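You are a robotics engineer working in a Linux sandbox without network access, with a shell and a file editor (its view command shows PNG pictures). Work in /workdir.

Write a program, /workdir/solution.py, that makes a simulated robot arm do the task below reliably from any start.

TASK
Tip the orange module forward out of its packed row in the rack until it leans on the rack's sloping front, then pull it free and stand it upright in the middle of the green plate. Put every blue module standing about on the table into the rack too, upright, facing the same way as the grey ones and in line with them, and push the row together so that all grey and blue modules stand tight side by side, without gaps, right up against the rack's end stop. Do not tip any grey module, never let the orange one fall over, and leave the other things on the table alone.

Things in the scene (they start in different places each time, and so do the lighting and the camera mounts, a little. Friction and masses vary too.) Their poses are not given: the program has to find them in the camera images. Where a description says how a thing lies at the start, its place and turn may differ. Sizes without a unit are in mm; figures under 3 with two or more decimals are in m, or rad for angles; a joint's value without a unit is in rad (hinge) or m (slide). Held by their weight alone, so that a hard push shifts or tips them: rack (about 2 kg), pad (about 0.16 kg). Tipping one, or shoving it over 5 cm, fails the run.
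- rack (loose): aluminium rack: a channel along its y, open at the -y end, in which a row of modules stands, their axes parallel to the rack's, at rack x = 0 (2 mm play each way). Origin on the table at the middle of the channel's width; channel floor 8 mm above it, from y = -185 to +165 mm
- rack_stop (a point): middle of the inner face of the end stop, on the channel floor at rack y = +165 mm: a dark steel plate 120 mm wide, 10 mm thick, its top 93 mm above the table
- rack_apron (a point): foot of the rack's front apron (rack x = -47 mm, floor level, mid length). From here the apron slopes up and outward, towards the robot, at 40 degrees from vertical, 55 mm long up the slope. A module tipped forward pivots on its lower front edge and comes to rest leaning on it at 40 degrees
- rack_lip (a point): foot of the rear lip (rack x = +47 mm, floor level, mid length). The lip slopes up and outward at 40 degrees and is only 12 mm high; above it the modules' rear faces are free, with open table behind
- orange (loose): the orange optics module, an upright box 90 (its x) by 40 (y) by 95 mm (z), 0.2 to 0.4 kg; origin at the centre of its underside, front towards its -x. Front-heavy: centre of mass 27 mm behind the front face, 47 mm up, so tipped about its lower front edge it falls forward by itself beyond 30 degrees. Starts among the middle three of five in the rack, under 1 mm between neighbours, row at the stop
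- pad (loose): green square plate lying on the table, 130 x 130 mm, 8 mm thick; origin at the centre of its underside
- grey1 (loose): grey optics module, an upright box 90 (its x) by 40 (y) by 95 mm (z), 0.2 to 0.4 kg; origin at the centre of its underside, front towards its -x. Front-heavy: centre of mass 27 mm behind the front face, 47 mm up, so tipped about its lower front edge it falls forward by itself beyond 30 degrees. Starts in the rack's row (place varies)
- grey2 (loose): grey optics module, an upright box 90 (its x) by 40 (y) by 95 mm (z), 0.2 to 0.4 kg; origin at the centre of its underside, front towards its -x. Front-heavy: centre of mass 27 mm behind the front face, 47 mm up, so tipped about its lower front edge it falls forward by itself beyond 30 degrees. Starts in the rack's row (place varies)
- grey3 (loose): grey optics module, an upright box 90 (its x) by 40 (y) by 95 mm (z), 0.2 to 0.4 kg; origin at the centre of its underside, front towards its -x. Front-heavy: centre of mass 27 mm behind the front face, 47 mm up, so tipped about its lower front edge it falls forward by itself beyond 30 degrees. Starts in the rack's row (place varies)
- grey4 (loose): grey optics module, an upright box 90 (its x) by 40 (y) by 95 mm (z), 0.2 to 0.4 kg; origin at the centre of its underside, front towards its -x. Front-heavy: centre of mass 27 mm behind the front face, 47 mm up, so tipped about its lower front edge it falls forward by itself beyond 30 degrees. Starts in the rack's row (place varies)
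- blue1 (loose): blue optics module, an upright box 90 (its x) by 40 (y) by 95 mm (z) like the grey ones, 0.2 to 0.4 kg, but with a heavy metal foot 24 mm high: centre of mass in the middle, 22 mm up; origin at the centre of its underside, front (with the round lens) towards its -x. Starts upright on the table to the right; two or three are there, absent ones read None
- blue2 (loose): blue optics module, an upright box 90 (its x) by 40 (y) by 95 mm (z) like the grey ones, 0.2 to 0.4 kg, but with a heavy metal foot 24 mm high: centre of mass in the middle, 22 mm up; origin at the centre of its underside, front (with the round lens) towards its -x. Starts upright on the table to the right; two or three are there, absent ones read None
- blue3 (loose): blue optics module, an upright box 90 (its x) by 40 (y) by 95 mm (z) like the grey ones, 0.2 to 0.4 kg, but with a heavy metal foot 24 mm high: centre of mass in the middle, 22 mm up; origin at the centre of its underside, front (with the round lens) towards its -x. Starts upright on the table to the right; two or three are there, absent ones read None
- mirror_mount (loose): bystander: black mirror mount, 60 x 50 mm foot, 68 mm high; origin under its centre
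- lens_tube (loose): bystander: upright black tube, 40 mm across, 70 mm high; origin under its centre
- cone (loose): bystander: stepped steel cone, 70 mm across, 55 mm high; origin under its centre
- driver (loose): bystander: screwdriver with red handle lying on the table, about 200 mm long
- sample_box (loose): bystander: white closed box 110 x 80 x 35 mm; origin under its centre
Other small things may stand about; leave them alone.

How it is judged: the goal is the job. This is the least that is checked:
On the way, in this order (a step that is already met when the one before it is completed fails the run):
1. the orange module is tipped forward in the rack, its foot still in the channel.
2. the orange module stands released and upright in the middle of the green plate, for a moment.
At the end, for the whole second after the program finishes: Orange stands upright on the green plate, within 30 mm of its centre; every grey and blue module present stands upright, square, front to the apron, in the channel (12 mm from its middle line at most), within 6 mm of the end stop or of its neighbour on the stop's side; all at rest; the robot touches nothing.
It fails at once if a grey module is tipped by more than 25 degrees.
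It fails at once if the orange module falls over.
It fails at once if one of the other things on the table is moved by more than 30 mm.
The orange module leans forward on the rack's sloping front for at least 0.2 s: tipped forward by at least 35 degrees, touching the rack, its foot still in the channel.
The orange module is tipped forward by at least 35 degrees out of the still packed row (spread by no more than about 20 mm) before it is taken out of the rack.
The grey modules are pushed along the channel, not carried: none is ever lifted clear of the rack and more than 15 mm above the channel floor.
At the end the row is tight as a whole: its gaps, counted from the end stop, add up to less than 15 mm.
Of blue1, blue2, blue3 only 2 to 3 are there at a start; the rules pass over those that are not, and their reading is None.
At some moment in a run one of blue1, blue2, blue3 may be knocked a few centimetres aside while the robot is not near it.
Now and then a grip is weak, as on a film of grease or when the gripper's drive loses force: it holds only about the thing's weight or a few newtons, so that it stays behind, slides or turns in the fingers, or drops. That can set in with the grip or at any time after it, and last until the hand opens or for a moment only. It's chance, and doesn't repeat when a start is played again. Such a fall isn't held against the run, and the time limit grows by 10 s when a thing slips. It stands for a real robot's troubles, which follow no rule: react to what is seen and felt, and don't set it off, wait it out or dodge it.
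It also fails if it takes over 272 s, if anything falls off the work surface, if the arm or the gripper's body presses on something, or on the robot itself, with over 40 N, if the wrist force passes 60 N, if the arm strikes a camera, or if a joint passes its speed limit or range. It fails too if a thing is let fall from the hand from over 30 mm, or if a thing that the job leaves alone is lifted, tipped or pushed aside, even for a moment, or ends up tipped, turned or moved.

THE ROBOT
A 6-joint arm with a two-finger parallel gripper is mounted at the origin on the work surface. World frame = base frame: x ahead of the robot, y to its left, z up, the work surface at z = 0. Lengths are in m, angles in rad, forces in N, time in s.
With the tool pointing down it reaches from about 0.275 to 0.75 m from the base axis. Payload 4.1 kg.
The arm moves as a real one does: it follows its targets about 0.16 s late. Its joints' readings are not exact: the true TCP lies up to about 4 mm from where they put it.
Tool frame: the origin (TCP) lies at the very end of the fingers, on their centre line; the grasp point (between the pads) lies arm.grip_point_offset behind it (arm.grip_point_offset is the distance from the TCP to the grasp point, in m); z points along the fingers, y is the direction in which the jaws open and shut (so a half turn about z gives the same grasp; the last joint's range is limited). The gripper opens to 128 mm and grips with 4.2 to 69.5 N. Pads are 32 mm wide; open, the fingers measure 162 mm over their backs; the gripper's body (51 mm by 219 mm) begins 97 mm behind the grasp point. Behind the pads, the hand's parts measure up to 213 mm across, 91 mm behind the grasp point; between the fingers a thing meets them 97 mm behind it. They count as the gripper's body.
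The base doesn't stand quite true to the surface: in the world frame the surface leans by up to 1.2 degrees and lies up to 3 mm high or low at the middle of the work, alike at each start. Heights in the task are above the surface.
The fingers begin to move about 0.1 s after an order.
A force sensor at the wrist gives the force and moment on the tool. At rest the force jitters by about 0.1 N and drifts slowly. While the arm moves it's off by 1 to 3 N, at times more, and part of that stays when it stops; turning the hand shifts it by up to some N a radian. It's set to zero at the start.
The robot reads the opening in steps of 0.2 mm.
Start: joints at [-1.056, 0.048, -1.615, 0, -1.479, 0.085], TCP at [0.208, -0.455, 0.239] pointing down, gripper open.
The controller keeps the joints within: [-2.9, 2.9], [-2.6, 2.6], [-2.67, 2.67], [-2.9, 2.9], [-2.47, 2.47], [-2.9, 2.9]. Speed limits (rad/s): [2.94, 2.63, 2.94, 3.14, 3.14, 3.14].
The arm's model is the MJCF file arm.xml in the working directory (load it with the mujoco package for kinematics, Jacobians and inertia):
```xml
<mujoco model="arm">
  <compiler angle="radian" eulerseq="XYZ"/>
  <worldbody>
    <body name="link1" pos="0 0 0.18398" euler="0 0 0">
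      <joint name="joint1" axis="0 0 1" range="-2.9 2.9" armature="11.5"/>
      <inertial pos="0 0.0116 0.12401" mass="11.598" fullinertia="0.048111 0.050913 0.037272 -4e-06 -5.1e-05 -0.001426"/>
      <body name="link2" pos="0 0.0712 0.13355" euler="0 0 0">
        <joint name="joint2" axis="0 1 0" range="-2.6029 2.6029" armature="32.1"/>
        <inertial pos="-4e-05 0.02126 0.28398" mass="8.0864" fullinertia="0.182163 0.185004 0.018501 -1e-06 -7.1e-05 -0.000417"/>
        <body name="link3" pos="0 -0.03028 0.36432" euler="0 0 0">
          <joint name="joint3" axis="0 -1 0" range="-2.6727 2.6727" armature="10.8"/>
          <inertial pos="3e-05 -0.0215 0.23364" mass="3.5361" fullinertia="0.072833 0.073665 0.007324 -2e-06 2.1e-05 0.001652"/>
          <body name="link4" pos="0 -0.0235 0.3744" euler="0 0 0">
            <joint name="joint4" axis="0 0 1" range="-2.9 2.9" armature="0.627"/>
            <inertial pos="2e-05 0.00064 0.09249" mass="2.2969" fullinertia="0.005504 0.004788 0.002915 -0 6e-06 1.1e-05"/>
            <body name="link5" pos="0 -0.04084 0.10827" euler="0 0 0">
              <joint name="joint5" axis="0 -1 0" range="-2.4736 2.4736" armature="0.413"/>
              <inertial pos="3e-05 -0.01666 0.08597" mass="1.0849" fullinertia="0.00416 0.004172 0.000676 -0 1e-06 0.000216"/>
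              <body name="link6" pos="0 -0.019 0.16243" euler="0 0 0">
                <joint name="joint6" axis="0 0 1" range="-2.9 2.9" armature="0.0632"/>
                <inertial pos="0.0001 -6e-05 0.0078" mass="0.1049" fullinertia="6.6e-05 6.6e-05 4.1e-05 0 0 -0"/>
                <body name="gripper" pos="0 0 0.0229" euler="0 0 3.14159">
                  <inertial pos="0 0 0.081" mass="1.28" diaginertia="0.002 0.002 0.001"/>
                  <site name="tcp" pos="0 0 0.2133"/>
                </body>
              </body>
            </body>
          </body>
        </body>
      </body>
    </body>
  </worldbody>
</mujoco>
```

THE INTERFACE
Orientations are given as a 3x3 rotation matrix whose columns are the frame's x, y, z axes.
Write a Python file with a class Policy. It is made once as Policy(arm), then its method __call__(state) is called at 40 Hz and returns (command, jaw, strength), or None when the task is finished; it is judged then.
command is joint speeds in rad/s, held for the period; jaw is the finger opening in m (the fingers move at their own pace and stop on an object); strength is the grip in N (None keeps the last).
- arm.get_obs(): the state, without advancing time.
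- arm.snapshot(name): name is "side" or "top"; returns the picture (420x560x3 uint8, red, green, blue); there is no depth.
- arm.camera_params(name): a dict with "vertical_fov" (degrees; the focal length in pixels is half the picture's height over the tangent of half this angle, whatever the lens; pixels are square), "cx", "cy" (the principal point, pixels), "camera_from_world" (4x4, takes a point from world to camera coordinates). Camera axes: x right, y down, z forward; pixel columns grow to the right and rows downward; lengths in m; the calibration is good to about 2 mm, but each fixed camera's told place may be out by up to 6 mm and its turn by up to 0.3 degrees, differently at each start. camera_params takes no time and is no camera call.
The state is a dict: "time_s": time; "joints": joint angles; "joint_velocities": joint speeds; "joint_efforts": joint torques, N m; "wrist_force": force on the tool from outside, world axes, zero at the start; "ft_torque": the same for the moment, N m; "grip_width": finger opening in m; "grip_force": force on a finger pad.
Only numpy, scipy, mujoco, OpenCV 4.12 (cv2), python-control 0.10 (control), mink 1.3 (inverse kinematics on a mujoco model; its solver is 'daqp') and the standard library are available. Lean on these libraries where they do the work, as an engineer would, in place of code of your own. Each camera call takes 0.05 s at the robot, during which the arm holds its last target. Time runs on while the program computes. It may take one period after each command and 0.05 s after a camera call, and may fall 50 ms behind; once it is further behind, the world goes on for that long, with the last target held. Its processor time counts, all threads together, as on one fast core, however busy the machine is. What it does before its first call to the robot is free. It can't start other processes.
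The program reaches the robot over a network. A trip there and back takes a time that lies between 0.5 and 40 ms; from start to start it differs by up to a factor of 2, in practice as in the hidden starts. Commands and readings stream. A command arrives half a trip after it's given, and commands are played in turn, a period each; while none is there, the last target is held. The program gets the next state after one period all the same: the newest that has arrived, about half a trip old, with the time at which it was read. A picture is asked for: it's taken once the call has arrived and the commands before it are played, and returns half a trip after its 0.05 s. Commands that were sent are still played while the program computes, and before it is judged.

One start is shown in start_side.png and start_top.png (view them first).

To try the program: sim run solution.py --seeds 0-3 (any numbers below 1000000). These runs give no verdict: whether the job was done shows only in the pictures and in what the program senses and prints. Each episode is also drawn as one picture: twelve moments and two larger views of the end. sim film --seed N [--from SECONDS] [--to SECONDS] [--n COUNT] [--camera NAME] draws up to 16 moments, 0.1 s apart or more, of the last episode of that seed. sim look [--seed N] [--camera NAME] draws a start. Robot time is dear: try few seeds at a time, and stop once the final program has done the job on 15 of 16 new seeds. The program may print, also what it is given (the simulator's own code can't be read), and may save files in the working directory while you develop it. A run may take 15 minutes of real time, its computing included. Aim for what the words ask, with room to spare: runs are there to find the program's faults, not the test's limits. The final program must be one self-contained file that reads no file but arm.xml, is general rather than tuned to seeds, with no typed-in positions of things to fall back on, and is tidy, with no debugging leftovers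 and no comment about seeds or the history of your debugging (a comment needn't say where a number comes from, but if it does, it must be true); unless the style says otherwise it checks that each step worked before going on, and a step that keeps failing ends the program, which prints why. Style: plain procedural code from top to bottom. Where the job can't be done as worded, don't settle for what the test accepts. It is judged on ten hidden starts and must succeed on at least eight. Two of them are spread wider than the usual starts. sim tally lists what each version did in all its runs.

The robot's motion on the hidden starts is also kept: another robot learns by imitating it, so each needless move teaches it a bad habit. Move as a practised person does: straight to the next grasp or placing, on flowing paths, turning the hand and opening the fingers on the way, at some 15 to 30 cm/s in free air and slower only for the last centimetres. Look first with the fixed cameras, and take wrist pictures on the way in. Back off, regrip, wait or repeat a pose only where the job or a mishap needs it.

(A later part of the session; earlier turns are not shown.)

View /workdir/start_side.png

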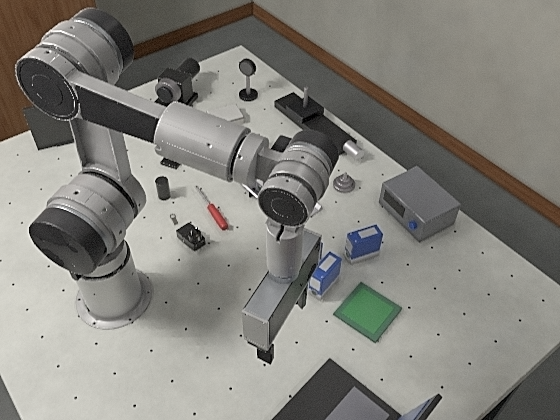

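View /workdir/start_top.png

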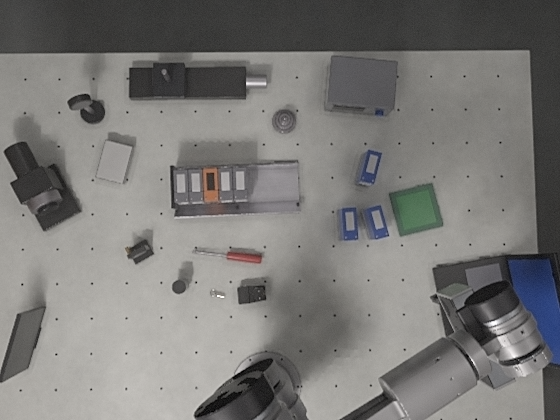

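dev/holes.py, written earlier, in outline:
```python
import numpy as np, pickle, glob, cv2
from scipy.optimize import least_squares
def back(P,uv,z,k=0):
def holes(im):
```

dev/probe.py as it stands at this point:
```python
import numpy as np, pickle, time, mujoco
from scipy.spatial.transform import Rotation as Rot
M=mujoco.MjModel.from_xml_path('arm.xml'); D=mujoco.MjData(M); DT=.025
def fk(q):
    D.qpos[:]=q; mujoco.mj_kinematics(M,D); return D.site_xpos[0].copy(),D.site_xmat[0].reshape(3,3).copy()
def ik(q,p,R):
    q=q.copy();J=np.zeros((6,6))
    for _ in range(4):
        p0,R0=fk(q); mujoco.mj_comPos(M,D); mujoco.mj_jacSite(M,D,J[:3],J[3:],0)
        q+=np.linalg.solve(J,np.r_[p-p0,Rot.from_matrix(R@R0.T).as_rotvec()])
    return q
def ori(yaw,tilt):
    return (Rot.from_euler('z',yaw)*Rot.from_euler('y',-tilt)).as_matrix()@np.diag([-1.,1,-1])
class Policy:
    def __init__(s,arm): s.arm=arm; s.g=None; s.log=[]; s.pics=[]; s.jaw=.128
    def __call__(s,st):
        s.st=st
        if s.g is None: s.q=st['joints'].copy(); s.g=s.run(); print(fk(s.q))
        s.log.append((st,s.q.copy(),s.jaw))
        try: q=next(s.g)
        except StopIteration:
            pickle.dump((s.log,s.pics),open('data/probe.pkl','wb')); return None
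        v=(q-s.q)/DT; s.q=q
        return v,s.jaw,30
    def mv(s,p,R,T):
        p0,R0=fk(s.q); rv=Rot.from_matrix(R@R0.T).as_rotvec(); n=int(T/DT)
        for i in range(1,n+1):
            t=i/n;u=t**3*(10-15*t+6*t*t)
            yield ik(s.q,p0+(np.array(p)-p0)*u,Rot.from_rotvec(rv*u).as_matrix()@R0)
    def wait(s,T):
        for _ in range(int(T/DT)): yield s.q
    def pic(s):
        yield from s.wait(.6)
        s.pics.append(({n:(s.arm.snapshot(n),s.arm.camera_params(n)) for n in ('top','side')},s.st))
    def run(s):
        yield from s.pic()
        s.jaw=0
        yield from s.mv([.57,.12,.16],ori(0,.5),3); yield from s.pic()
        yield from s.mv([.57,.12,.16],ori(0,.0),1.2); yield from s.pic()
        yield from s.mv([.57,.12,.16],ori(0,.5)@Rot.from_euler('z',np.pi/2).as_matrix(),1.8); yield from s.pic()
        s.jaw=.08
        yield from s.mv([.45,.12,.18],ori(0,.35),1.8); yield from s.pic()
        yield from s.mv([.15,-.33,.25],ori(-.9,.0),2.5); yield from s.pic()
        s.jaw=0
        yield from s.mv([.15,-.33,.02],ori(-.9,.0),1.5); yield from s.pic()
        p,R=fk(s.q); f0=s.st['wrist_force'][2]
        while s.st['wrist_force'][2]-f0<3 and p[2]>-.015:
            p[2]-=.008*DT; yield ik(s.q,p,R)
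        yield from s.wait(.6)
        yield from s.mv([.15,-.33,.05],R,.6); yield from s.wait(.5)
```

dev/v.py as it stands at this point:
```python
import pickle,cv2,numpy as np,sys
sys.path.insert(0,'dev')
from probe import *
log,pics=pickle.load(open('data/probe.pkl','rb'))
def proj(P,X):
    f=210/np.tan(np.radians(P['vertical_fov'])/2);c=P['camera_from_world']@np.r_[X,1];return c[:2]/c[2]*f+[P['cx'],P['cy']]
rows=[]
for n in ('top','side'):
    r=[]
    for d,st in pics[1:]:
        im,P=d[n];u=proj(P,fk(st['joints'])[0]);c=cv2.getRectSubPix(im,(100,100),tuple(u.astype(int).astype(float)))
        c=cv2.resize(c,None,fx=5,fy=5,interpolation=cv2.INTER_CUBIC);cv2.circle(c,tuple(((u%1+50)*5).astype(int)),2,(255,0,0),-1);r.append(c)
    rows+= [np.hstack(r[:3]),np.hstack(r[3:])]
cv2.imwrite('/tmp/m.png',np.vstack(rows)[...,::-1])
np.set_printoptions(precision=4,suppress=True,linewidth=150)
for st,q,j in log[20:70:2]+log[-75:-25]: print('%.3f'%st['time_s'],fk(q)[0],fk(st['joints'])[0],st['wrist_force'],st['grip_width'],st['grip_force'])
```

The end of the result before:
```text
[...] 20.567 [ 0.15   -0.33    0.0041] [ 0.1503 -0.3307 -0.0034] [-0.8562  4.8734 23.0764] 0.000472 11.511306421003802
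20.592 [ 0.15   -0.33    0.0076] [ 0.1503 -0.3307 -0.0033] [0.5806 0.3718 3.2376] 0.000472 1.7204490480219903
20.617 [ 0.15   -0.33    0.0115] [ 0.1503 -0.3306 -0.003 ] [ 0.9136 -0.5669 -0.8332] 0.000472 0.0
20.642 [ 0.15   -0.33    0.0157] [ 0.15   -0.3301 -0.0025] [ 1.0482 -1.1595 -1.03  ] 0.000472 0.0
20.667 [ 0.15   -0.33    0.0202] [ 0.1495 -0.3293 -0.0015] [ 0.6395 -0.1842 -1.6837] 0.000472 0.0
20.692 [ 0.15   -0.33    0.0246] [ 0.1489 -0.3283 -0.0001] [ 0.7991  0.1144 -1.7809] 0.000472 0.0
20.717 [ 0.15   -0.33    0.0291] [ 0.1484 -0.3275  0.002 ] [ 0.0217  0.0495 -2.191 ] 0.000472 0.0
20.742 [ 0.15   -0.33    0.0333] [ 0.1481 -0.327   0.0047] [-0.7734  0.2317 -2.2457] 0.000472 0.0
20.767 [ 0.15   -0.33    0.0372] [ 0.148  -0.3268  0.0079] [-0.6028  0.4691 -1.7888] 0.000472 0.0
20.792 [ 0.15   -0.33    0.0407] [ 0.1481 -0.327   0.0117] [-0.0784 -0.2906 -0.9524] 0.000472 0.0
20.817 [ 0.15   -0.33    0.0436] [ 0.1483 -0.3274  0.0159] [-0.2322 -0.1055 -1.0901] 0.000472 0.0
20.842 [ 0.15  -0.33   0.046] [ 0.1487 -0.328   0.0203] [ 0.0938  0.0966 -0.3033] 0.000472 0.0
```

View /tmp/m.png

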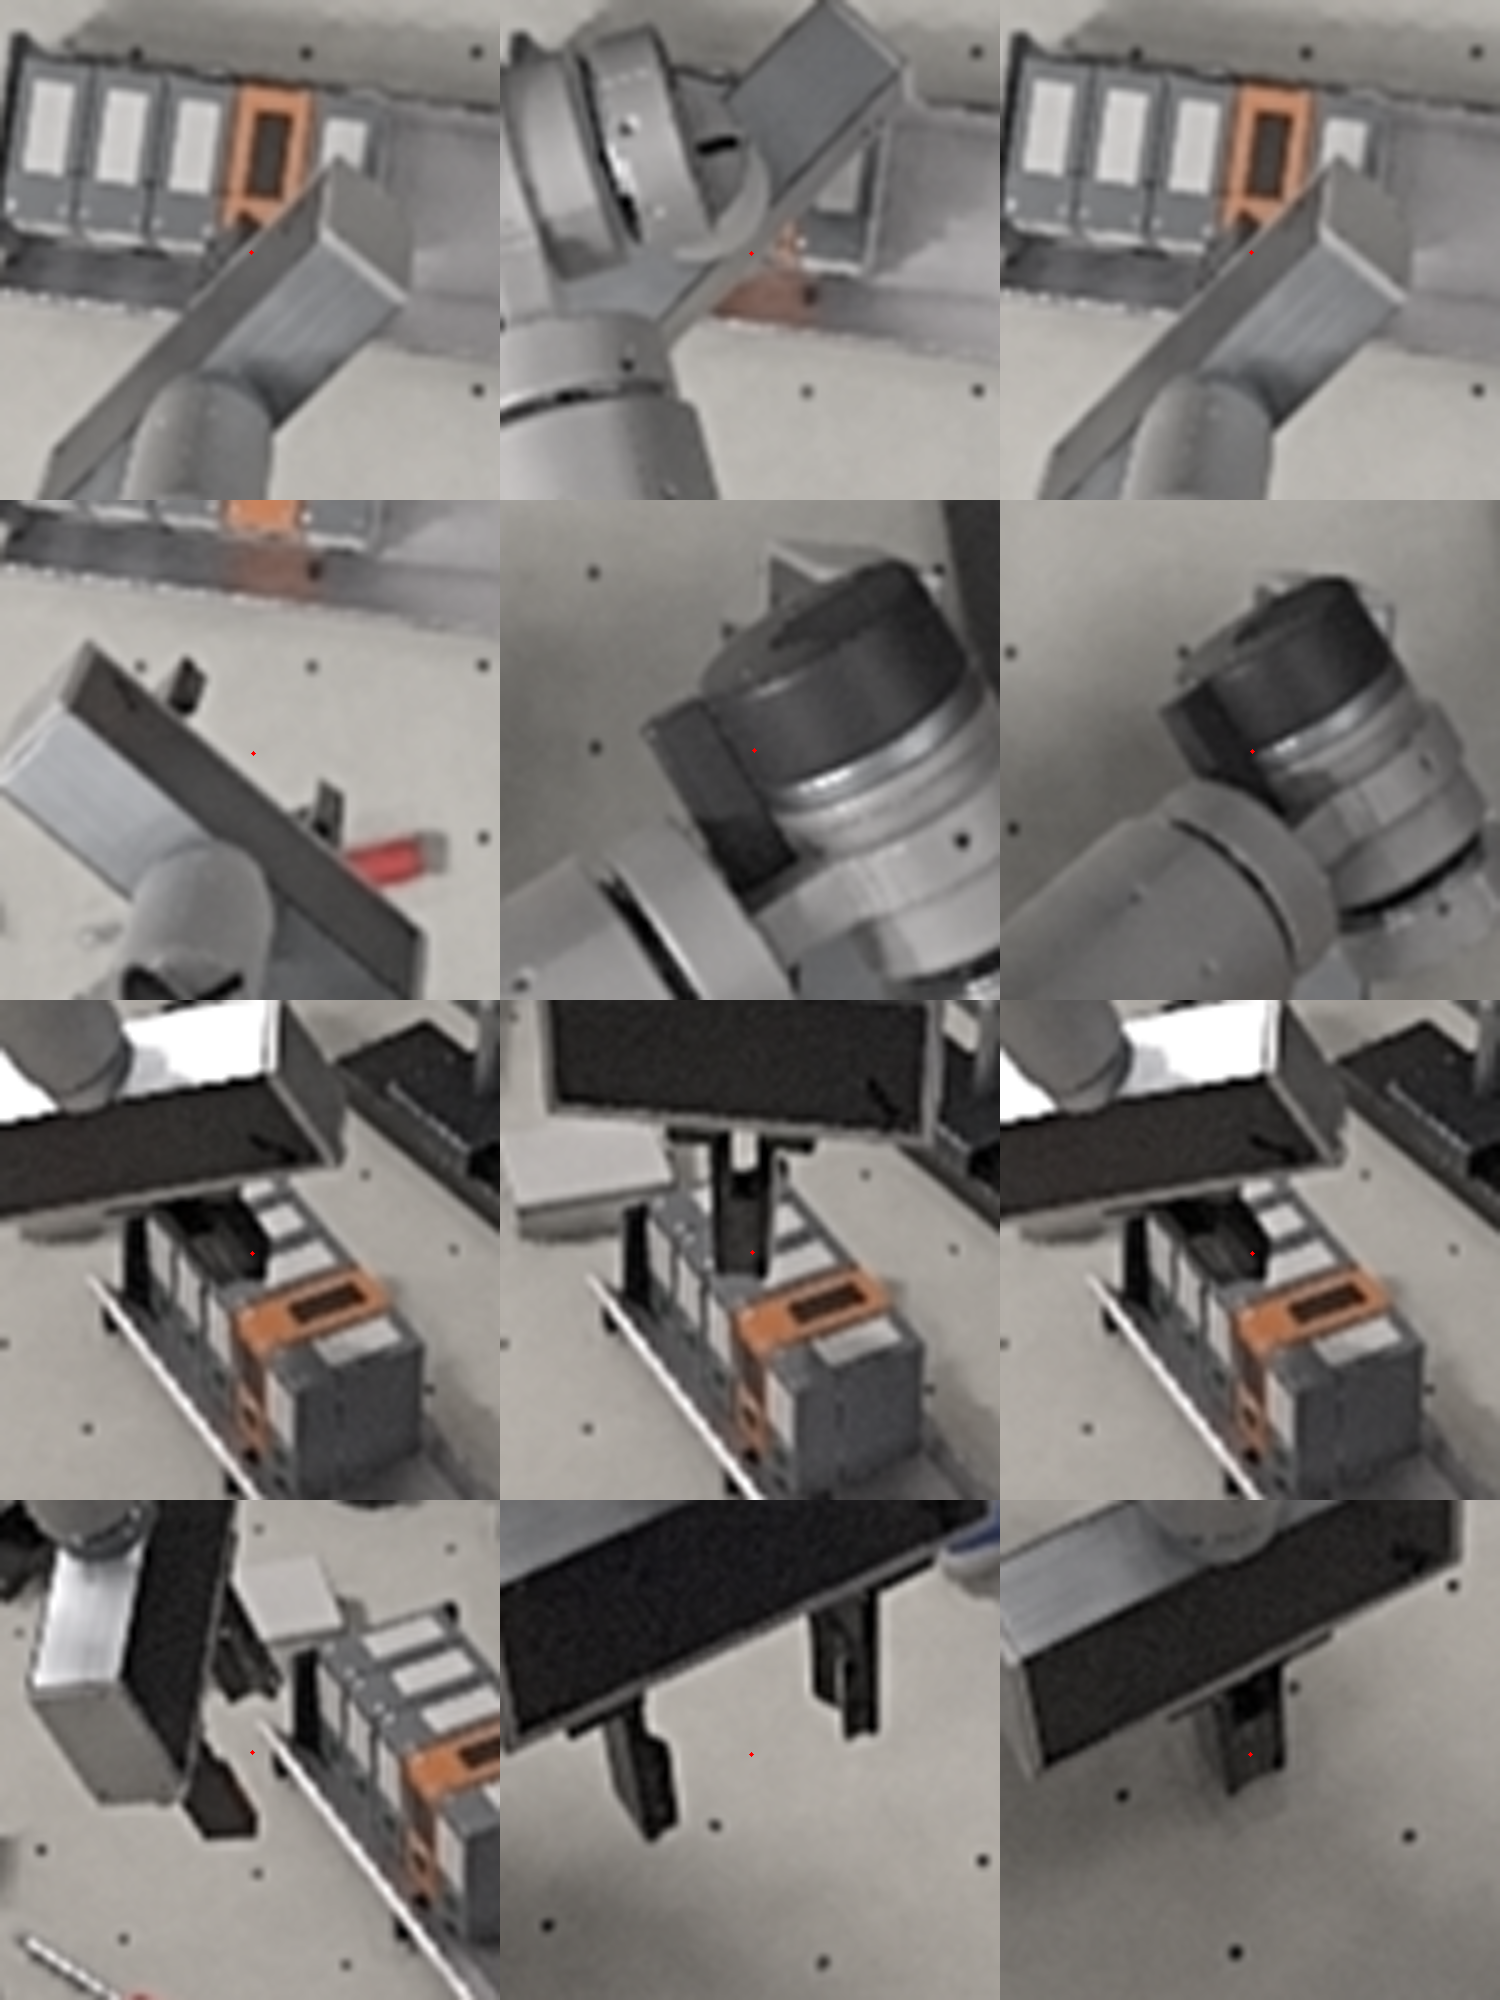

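```bash
cd /workdir; python - <<'E'
s=open('dev/probe.py').read()
s=s.replace("np.diag([-1.,1,-1])","np.diag([1.,-1,-1])")
i=s.index("    def run(s):")
s=s[:i]+'''    def run(s):
        yield from s.pic()
        s.jaw=.07
        yield from s.mv([.60,-.05,.17],ori(0,.45),2.5); yield from s.pic()
        yield from s.mv([.65,.07,.15],ori(0,.35),1.); yield from s.pic()
        yield from s.mv([.65,.07,.15],ori(0,.0),1.); yield from s.pic()
        s.jaw=.06
        yield from s.mv([.62,0,.95],ori(0,1.57),3.5); yield from s.pic()
        yield from s.mv([.62,0,.95],ori(0,1.57)@Rot.from_euler('z',np.pi/2).as_matrix(),1.5); yield from s.pic()
        s.jaw=0
        yield from s.mv([.62,0,.95],ori(0,1.57),1.5); yield from s.pic()
'''
open('dev/probe.py','w').write(s)
s=open('dev/v.py').read()
s=s[:s.index('for st,q,j')].replace("(100,100)","(120,120)").replace("u%1+50","u%1+60").replace("rows+= [np.hstack(r[:3]),np.hstack(r[3:])]","rows+= [np.hstack(r[:3]),np.hstack(r[3:])][:2 if n=='top' else 1]")
open('dev/v.py','w').write(s)
E
sim run dev/probe.py --seeds 2; python dev/v.py
```

View /tmp/m.png

```text
seed 2: ran (17.18 s)
  peaks (forces smoothed over 0.04 s; joint_speed as a share of its limit): {'wrist_N': 1.17, 'joint_speed': 0.6}
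  printed:
    (array([ 0.2081    , -0.45406007,  0.23796952]), array([[ 4.16685792e-01, -9.09050442e-01, -4.94272376e-04],
           [-9.09049842e-01, -4.16686085e-01,  1.04423280e-03],
           [-1.15521671e-03,  1.42012555e-05, -9.99999333e-01]]))
seed 2 drawn, picture: /workdir/pics/film_14_2.png
1 run
```

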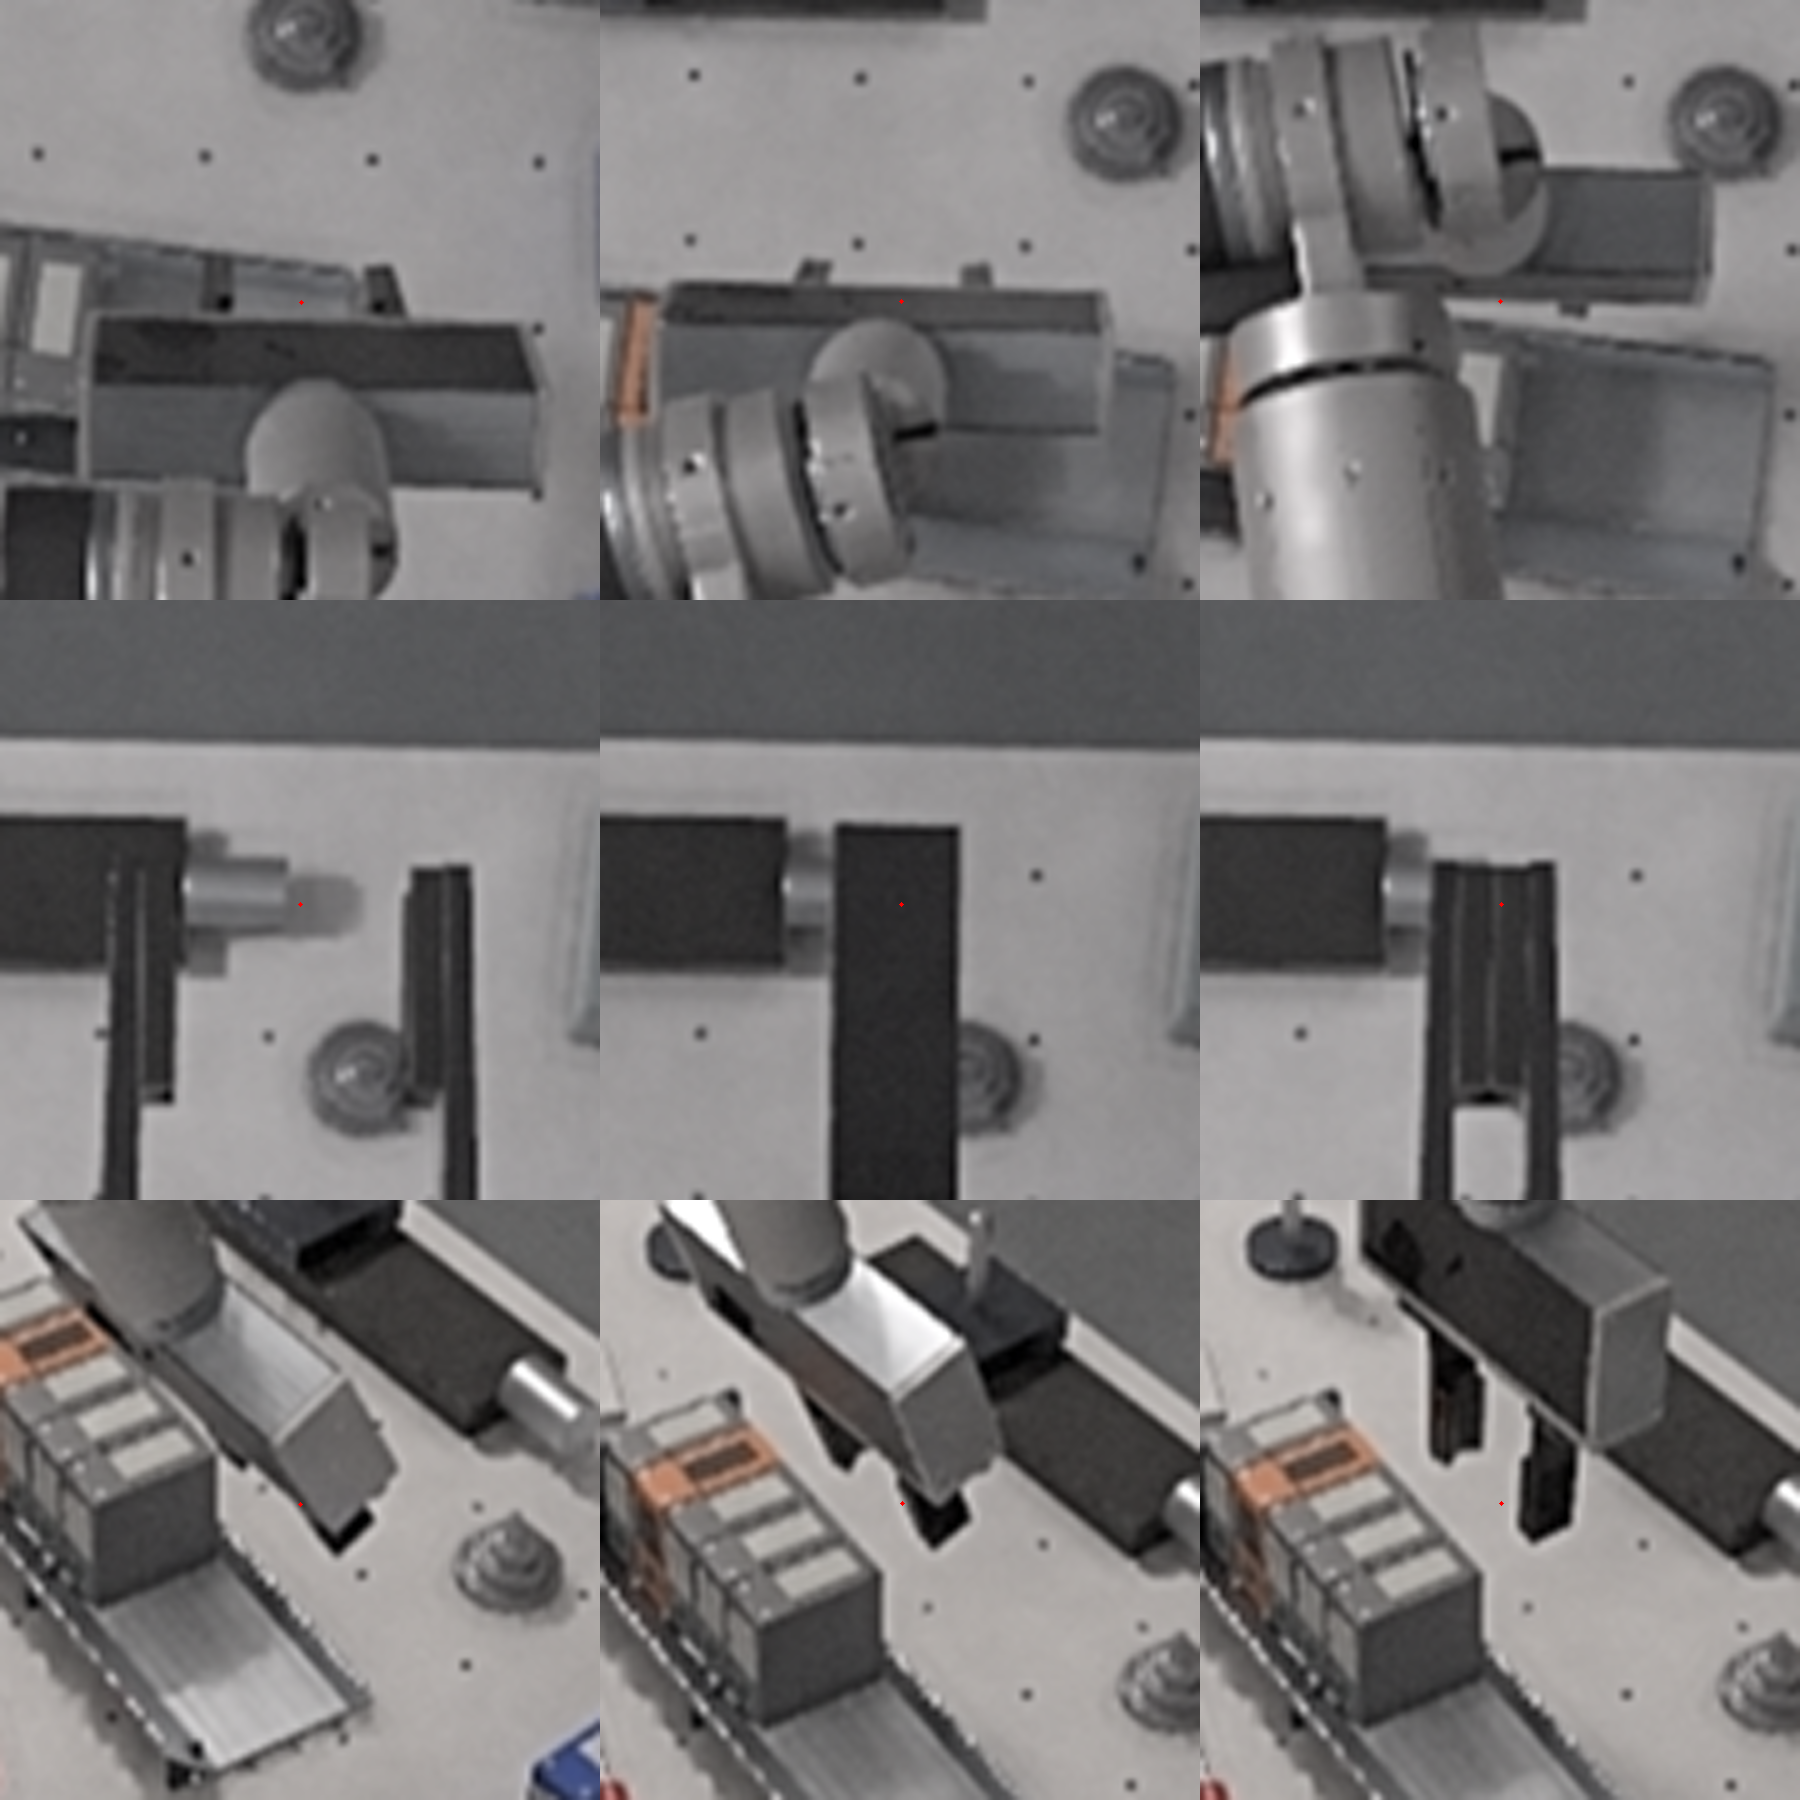

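```bash
cd /workdir; cat > dev/geo.py <<'E'
import numpy as np, pickle, glob, cv2, sys
from scipy.ndimage import map_coordinates
from holes import back
def proj(P,X):
    f=210/np.tan(np.radians(P['vertical_fov'])/2);T=P['camera_from_world'];c=X@T[:3,:3].T+T[:3,3];return c[...,:2]/c[...,2:]*f+[P['cx'],P['cy']]
def patch(im,P,c,yaw,z,hx,hy,r=.0005):
    X,Y=np.meshgrid(np.arange(-hx,hx+1e-9,r),np.arange(-hy,hy+1e-9,r))
    W=np.stack([c[0]+X*np.cos(yaw)-Y*np.sin(yaw),c[1]+X*np.sin(yaw)+Y*np.cos(yaw),X*0+z],-1)
    u=proj(P,W).astype(np.float32); return cv2.remap(im,u[...,0],u[...,1],cv2.INTER_CUBIC).astype(float)
A={'b':[],'o':[]};racks=[]
for f in sorted(glob.glob('data/g*')):
    im,P=pickle.load(open(f,'rb'))['top']; I=im.astype(float)+1
    for k,m in (('b',(I[...,2]-I[...,0])/(I[...,2]+I[...,0])>.2),('o',(I[...,0]-I[...,2])/(I[...,2]+I[...,0])>.25)):
        cs,h=cv2.findContours(m.astype(np.uint8),cv2.RETR_CCOMP,cv2.CHAIN_APPROX_NONE)
        for c,hh in zip(cs,h[0]):
            if hh[3]>=0 and 60<cv2.contourArea(c)<300:
                mm=np.zeros(m.shape,np.uint8);cv2.drawContours(mm,[c],0,1,-1);v,u=np.nonzero(mm&~m)
                w=back(P,np.c_[u,v].astype(float),.093 if k=='b' else .101)[:,:2];e=np.linalg.eigh(np.cov(w.T))[1][:,1];e*=np.sign(e[0]);y=np.arctan2(e[1],e[0])
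                A[k].append(patch(im,P,w.mean(0),y,.093 if k=='b' else .101,.075,.035));print(k,w.mean(0).round(3),round(y,2),len(u),end=' | ')
                if k=='o': racks.append(patch(im,P,w.mean(0)-[.02,0],y,.101,.11,.29,.001))
    print()
o=[np.mean(A[k],0) for k in 'bo']
np.set_printoptions(linewidth=200)
for a in o:
    print('x',[(i//2-75,int(v)) for i,v in enumerate(a[60:81,:,0].mean(0)) if i%2==0]);print('y',[(i//2-35,int(v)) for i,v in enumerate(a[:,130:170,0].mean(1)) if i%2==0])
cv2.imwrite('/tmp/a.png',cv2.resize(np.hstack(o),None,fx=2,fy=2)[...,::-1]);cv2.imwrite('/tmp/m.png',np.vstack([np.hstack(racks[i:i+6]) for i in (0,6)])[...,::-1]*1.3)
E
python dev/geo.py
```

View /tmp/m.png

View /tmp/a.png

```text
b [ 0.412 -0.243] 0.0 169 | b [ 0.677 -0.256] 0.0 167 | 
b [ 0.401 -0.204] 0.22 182 | b [ 0.611 -0.221] 0.07 180 | 
b [ 0.371 -0.286] -0.47 170 | o [0.598 0.212] 0.14 65 | 
b [ 0.643 -0.178] 0.32 181 | o [0.63  0.116] -0.14 68 | 
b [ 0.37  -0.336] 0.03 178 | b [ 0.38  -0.249] -0.16 176 | b [ 0.597 -0.206] 0.22 169 | o [0.637 0.1  ] -0.03 71 | 
o [0.632 0.169] -0.14 63 | 

b [ 0.414 -0.189] -0.27 170 | b [ 0.458 -0.329] -0.17 172 | b [ 0.61  -0.286] -0.15 171 | 
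b [ 1.07  -0.355] -0.89 57 | b [1.076 0.071] 1.54 44 | o [0.598 0.208] 0.09 64 | 
o [0.609 0.126] 0.07 63 | 

b [ 0.369 -0.229] -0.18 173 | b [ 0.547 -0.209] -0.47 171 | o [0.568 0.208] -0.12 63 | 
x [(-75, 121), (-74, 120), (-73, 120), (-72, 120), (-71, 120), (-70, 120), (-69, 119), (-68, 118), (-67, 116), (-66, 114), (-65, 112), (-64, 110), (-63, 109), (-62, 108), (-61, 109), (-60, 111), (-59, 114), (-58, 117), (-57, 117), (-56, 115), (-55, 108), (-54, 98), (-53, 86), (-52, 74), (-51, 64), (-50, 58), (-49, 55), (-48, 56), (-47, 56), (-46, 56), (-45, 57), (-44, 57), (-43, 57), (-42, 57), (-41, 56), (-40, 56), (-39, 56), (-38, 56), (-37, 56), (-36, 56), (-35, 56), (-34, 56), (-33, 56), (-32, 56), (-31, 54), (-30, 50), (-29, 47), (-28, 52), (-27, 67), (-26, 90), (-25, 114), (-24, 132), (-23, 143), (-22, 149), (-21, 150), (-20, 149), (-19, 148), (-18, 146), (-17, 146), (-16, 145), (-15, 145), (-14, 145), (-13, 145), (-12, 145), (-11, 145), (-10, 145), (-9, 145), (-8, 145), (-7, 145), (-6, 145), (-5, 145), (-4, 145), (-3, 145), (-2, 146), (-1, 146), (0, 146), (1, 146), (2, 146), (3, 145), (4, 145), (5, 145), (6, 145), (7, 145), (8, 145), (9, 146), (10, 146), (11, 146), (12, 146), (13, 146), (14, 146), (15, 146), (16, 146), (17, 147), (18, 147), (19, 149), (20, 150), (21, 151), (22, 149), (23, 143), (24, 131), (25, 113), (26, 92), (27, 71), (28, 57), (29, 51), (30, 51), (31, 52), (32, 53), (33, 54), (34, 59), (35, 70), (36, 85), (37, 100), (38, 111), (39, 119), (40, 123), (41, 125), (42, 125), (43, 126), (44, 127), (45, 128), (46, 129), (47, 129), (48, 130), (49, 131), (50, 131), (51, 131), (52, 131), (53, 132), (54, 132), (55, 133), (56, 134), (57, 134), (58, 135), (59, 135), (60, 135), (61, 135), (62, 136), (63, 136), (64, 136), (65, 136), (66, 136), (67, 136), (68, 136), (69, 136), (70, 136), (71, 136), (72, 136), (73, 136), (74, 137), (75, 137)]
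y [(-35, 105), (-34, 105), (-33, 104), (-32, 104), (-31, 104), (-30, 104), (-29, 105), (-28, 106), (-27, 106), (-26, 106), (-25, 106), (-24, 106), (-23, 106), (-22, 104), (-21, 101), (-20, 93), (-19, 80), (-18, 66), (-17, 54), (-16, 49), (-15, 49), (-14, 53), (-13, 62), (-12, 76), (-11, 96), (-10, 118), (-9, 137), (-8, 148), (-7, 151), (-6, 150), (-5, 147), (-4, 146), (-3, 145), (-2, 145), (-1, 145), (0, 145), (1, 145), (2, 145), (3, 145), (4, 146), (5, 146), (6, 147), (7, 149), (8, 150), (9, 150), (10, 145), (11, 129), (12, 102), (13, 72), (14, 51), (15, 45), (16, 48), (17, 53), (18, 59), (19, 65), (20, 73), (21, 83), (22, 92), (23, 98), (24, 99), (25, 99), (26, 97), (27, 97), (28, 96), (29, 96), (30, 97), (31, 97), (32, 98), (33, 100), (34, 103), (35, 107)]
x [(-75, 86), (-74, 85), (-73, 85), (-72, 85), (-71, 86), (-70, 86), (-69, 85), (-68, 84), (-67, 84), (-66, 86), (-65, 88), (-64, 89), (-63, 89), (-62, 89), (-61, 90), (-60, 93), (-59, 98), (-58, 103), (-57, 108), (-56, 113), (-55, 121), (-54, 130), (-53, 139), (-52, 146), (-51, 151), (-50, 155), (-49, 156), (-48, 157), (-47, 157), (-46, 158), (-45, 159), (-44, 159), (-43, 160), (-42, 160), (-41, 160), (-40, 160), (-39, 160), (-38, 160), (-37, 160), (-36, 160), (-35, 160), (-34, 159), (-33, 159), (-32, 158), (-31, 158), (-30, 159), (-29, 159), (-28, 157), (-27, 151), (-26, 140), (-25, 125), (-24, 105), (-23, 85), (-22, 69), (-21, 59), (-20, 56), (-19, 57), (-18, 57), (-17, 57), (-16, 56), (-15, 56), (-14, 56), (-13, 56), (-12, 55), (-11, 55), (-10, 55), (-9, 55), (-8, 55), (-7, 55), (-6, 55), (-5, 55), (-4, 54), (-3, 54), (-2, 54), (-1, 55), (0, 54), (1, 54), (2, 54), (3, 54), (4, 55), (5, 55), (6, 55), (7, 54), (8, 54), (9, 54), (10, 54), (11, 54), (12, 54), (13, 55), (14, 55), (15, 55), (16, 56), (17, 56), (18, 57), (19, 57), (20, 55), (21, 54), (22, 57), (23, 67), (24, 85), (25, 107), (26, 126), (27, 142), (28, 151), (29, 156), (30, 157), (31, 157), (32, 156), (33, 153), (34, 148), (35, 138), (36, 125), (37,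 111), (38, 98), (39, 87), (40, 82), (41, 81), (42, 83), (43, 86), (44, 90), (45, 94), (46, 99), (47, 104), (48, 107), (49, 109), (50, 110), (51, 110), (52, 109), (53, 109), (54, 110), (55, 112), (56, 113), (57, 114), (58, 115), (59, 116), (60, 117), (61, 119), (62, 121), (63, 124), (64, 126), (65, 127), (66, 128), (67, 129), (68, 130), (69, 130), (70, 130), (71, 130), (72, 130), (73, 131), (74, 132), (75, 132)]
y [(-35, 165), (-34, 167), (-33, 168), (-32, 169), (-31, 163), (-30, 149), (-29, 128), (-28, 107), (-27, 94), (-26, 90), (-25, 93), (-24, 98), (-23, 101), (-22, 100), (-21, 99), (-20, 103), (-19, 115), (-18, 131), (-17, 146), (-16, 154), (-15, 155), (-14, 154), (-13, 151), (-12, 142), (-11, 121), (-10, 93), (-9, 68), (-8, 53), (-7, 51), (-6, 54), (-5, 56), (-4, 56), (-3, 55), (-2, 54), (-1, 53), (0, 53), (1, 54), (2, 54), (3, 55), (4, 55), (5, 55), (6, 54), (7, 55), (8, 61), (9, 72), (10, 88), (11, 109), (12, 130), (13, 148), (14, 157), (15, 158), (16, 154), (17, 148), (18, 141), (19, 127), (20, 108), (21, 93), (22, 86), (23, 91), (24, 98), (25, 99), (26, 96), (27, 95), (28, 101), (29, 114), (30, 131), (31, 150), (32, 164), (33, 171), (34, 171), (35, 167)]
[ WARN:0@1.735] global loadsave.cpp:1063 imwrite_ Unsupported depth image for selected encoder is fallbacked to CV_8U.
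Traceback (most recent call last):
  File "/workdir/dev/geo.py", line 26, in <module>
    cv2.imwrite('/tmp/a.png',cv2.resize(np.hstack(o),None,fx=2,fy=2)[...,::-1]);cv2.imwrite('/tmp/m.png',np.vstack([np.hstack(racks[i:i+6]) for i in (0,6)])[...,::-1]*1.3)
                                                                                                         ~~~~~~~~~^^^^^^^^^^^^^^^^^^^^^^^^^^^^^^^^^^^^^^^^^^
ValueError: all the input array dimensions except for the concatenation axis must match exactly, but along dimension 1, the array at index 0 has size 1326 and the array at index 1 has size 221
```

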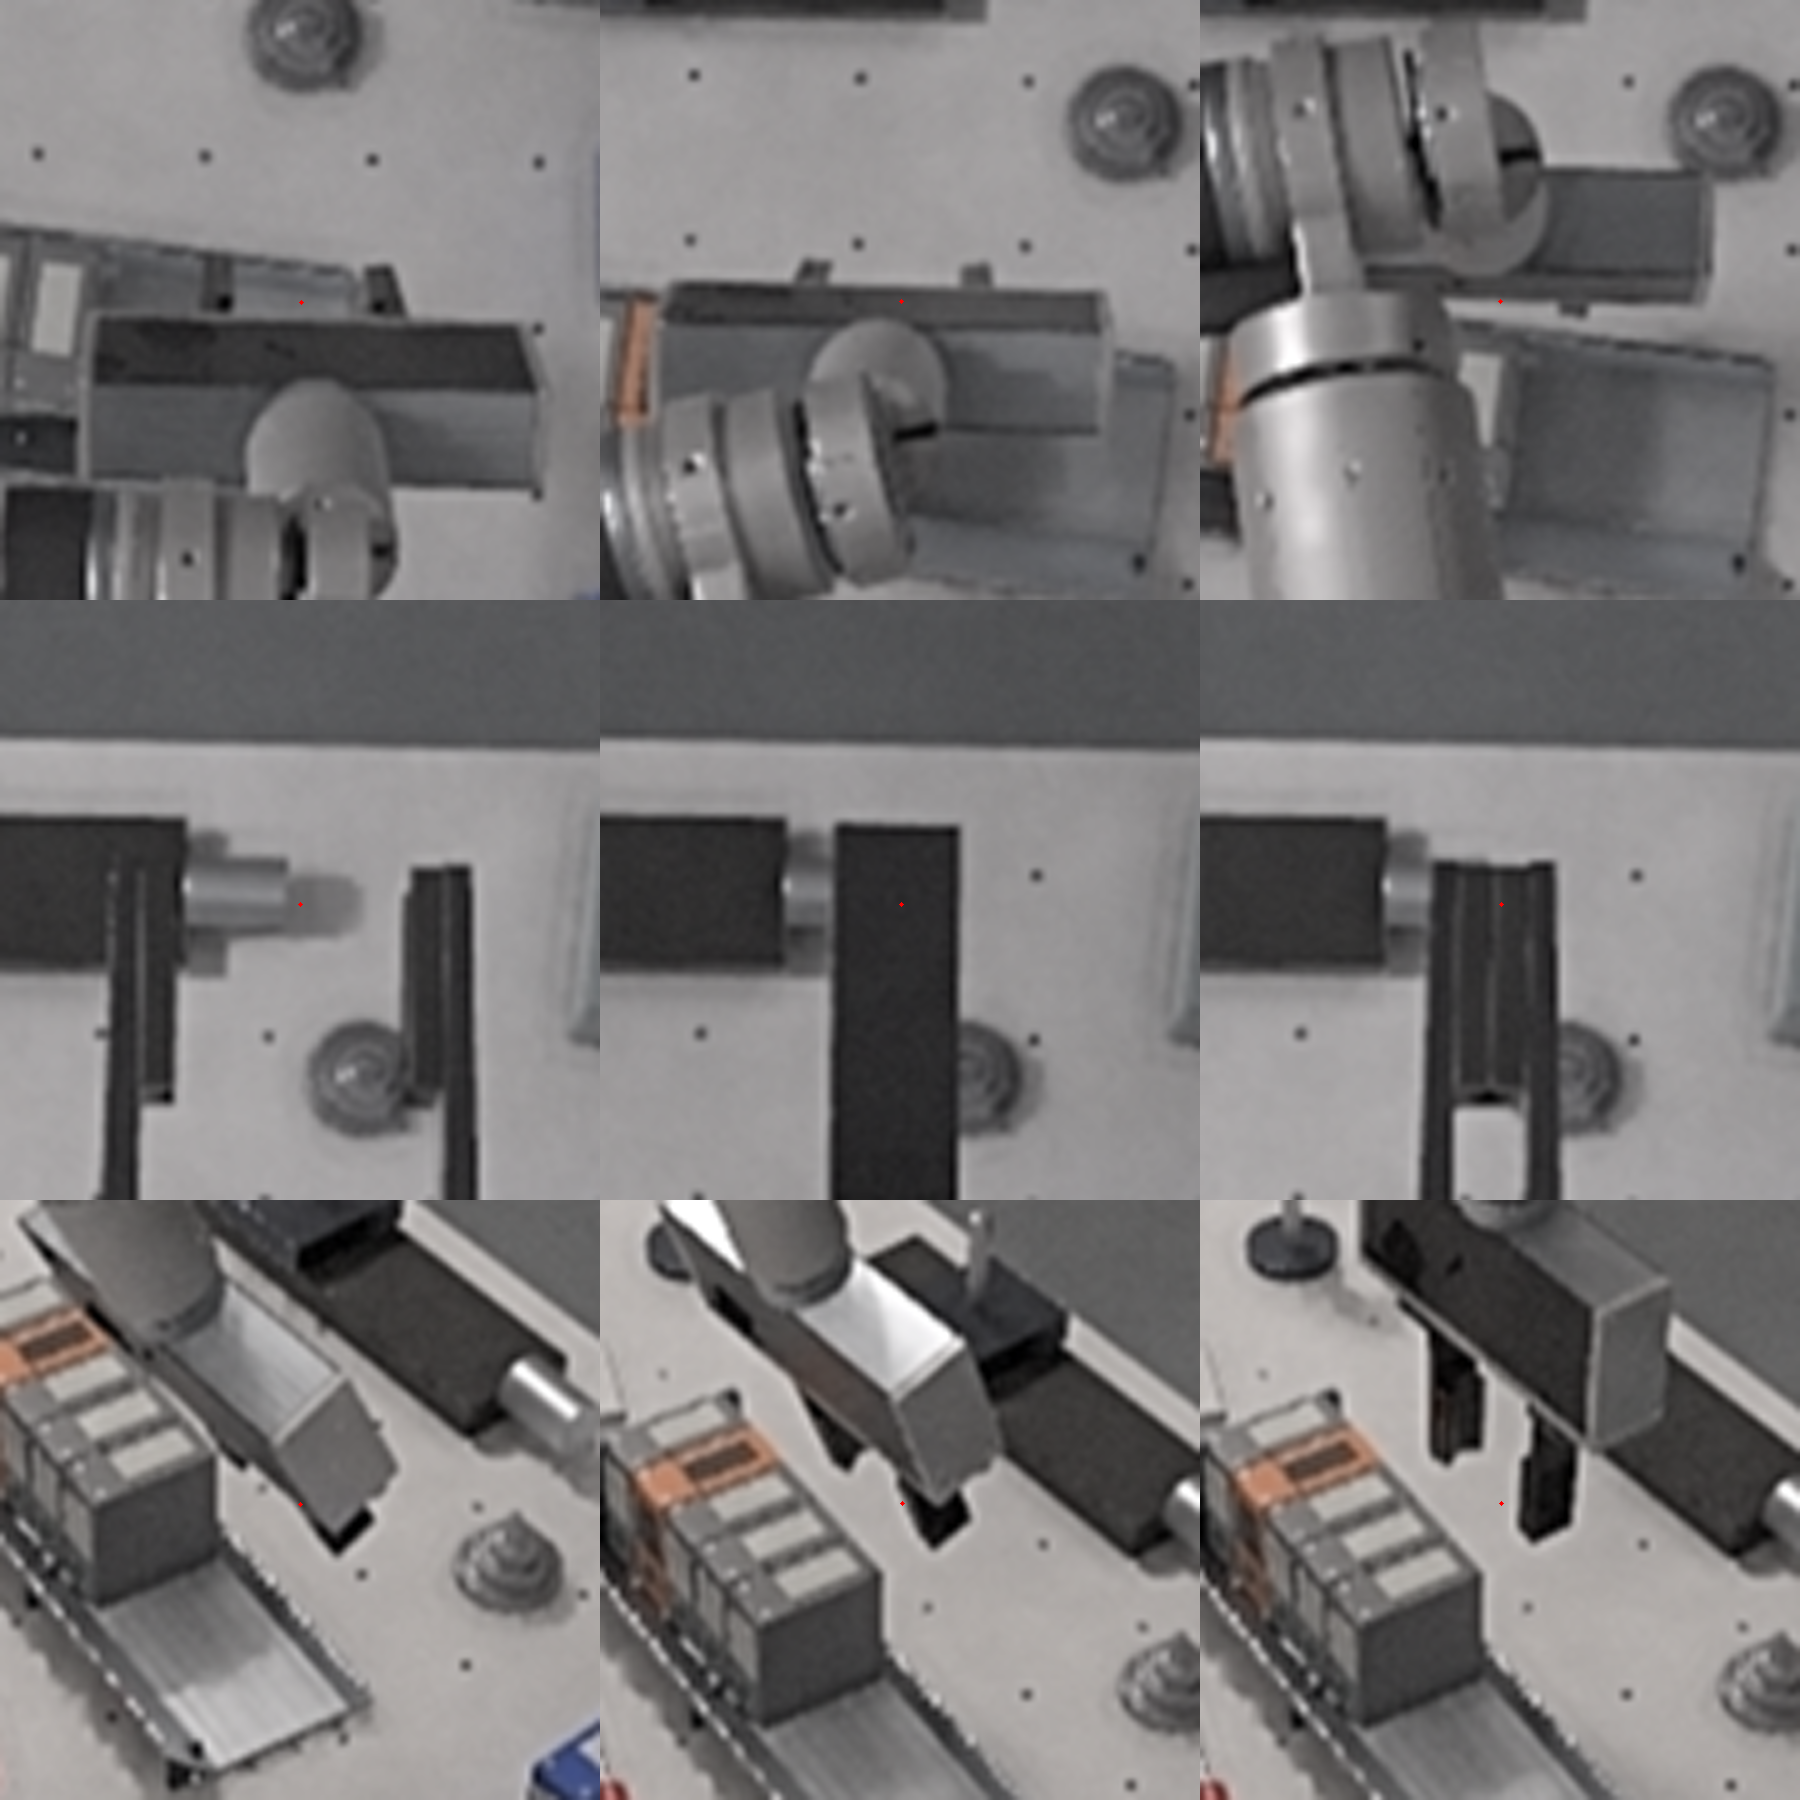

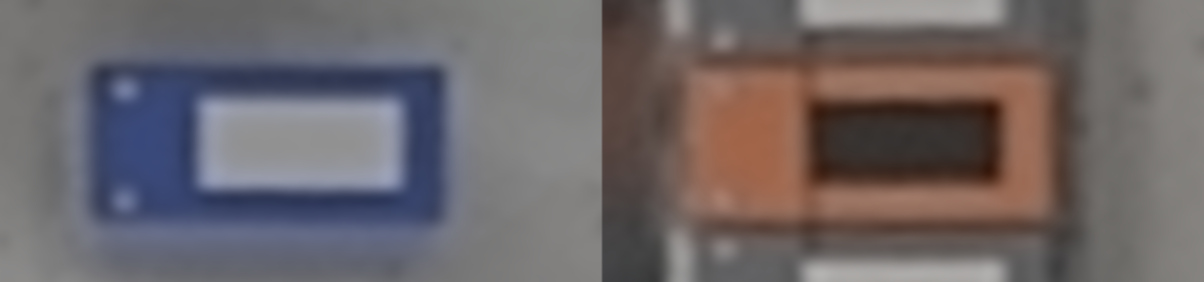

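```bash
cd /workdir; sed -i 's/np.vstack(\[np.hstack(racks\[i:i+6\]) for i in (0,6)\])\[...,::-1\]\*1.3/cv2.resize(np.hstack(racks[:5]),None,fx=1.8,fy=1.8)[...,::-1]*1.3/' dev/geo.py; python dev/geo.py >/dev/null
```

View /tmp/m.png

```text
[ WARN:0@0.805] global loadsave.cpp:1063 imwrite_ Unsupported depth image for selected encoder is fallbacked to CV_8U.
```

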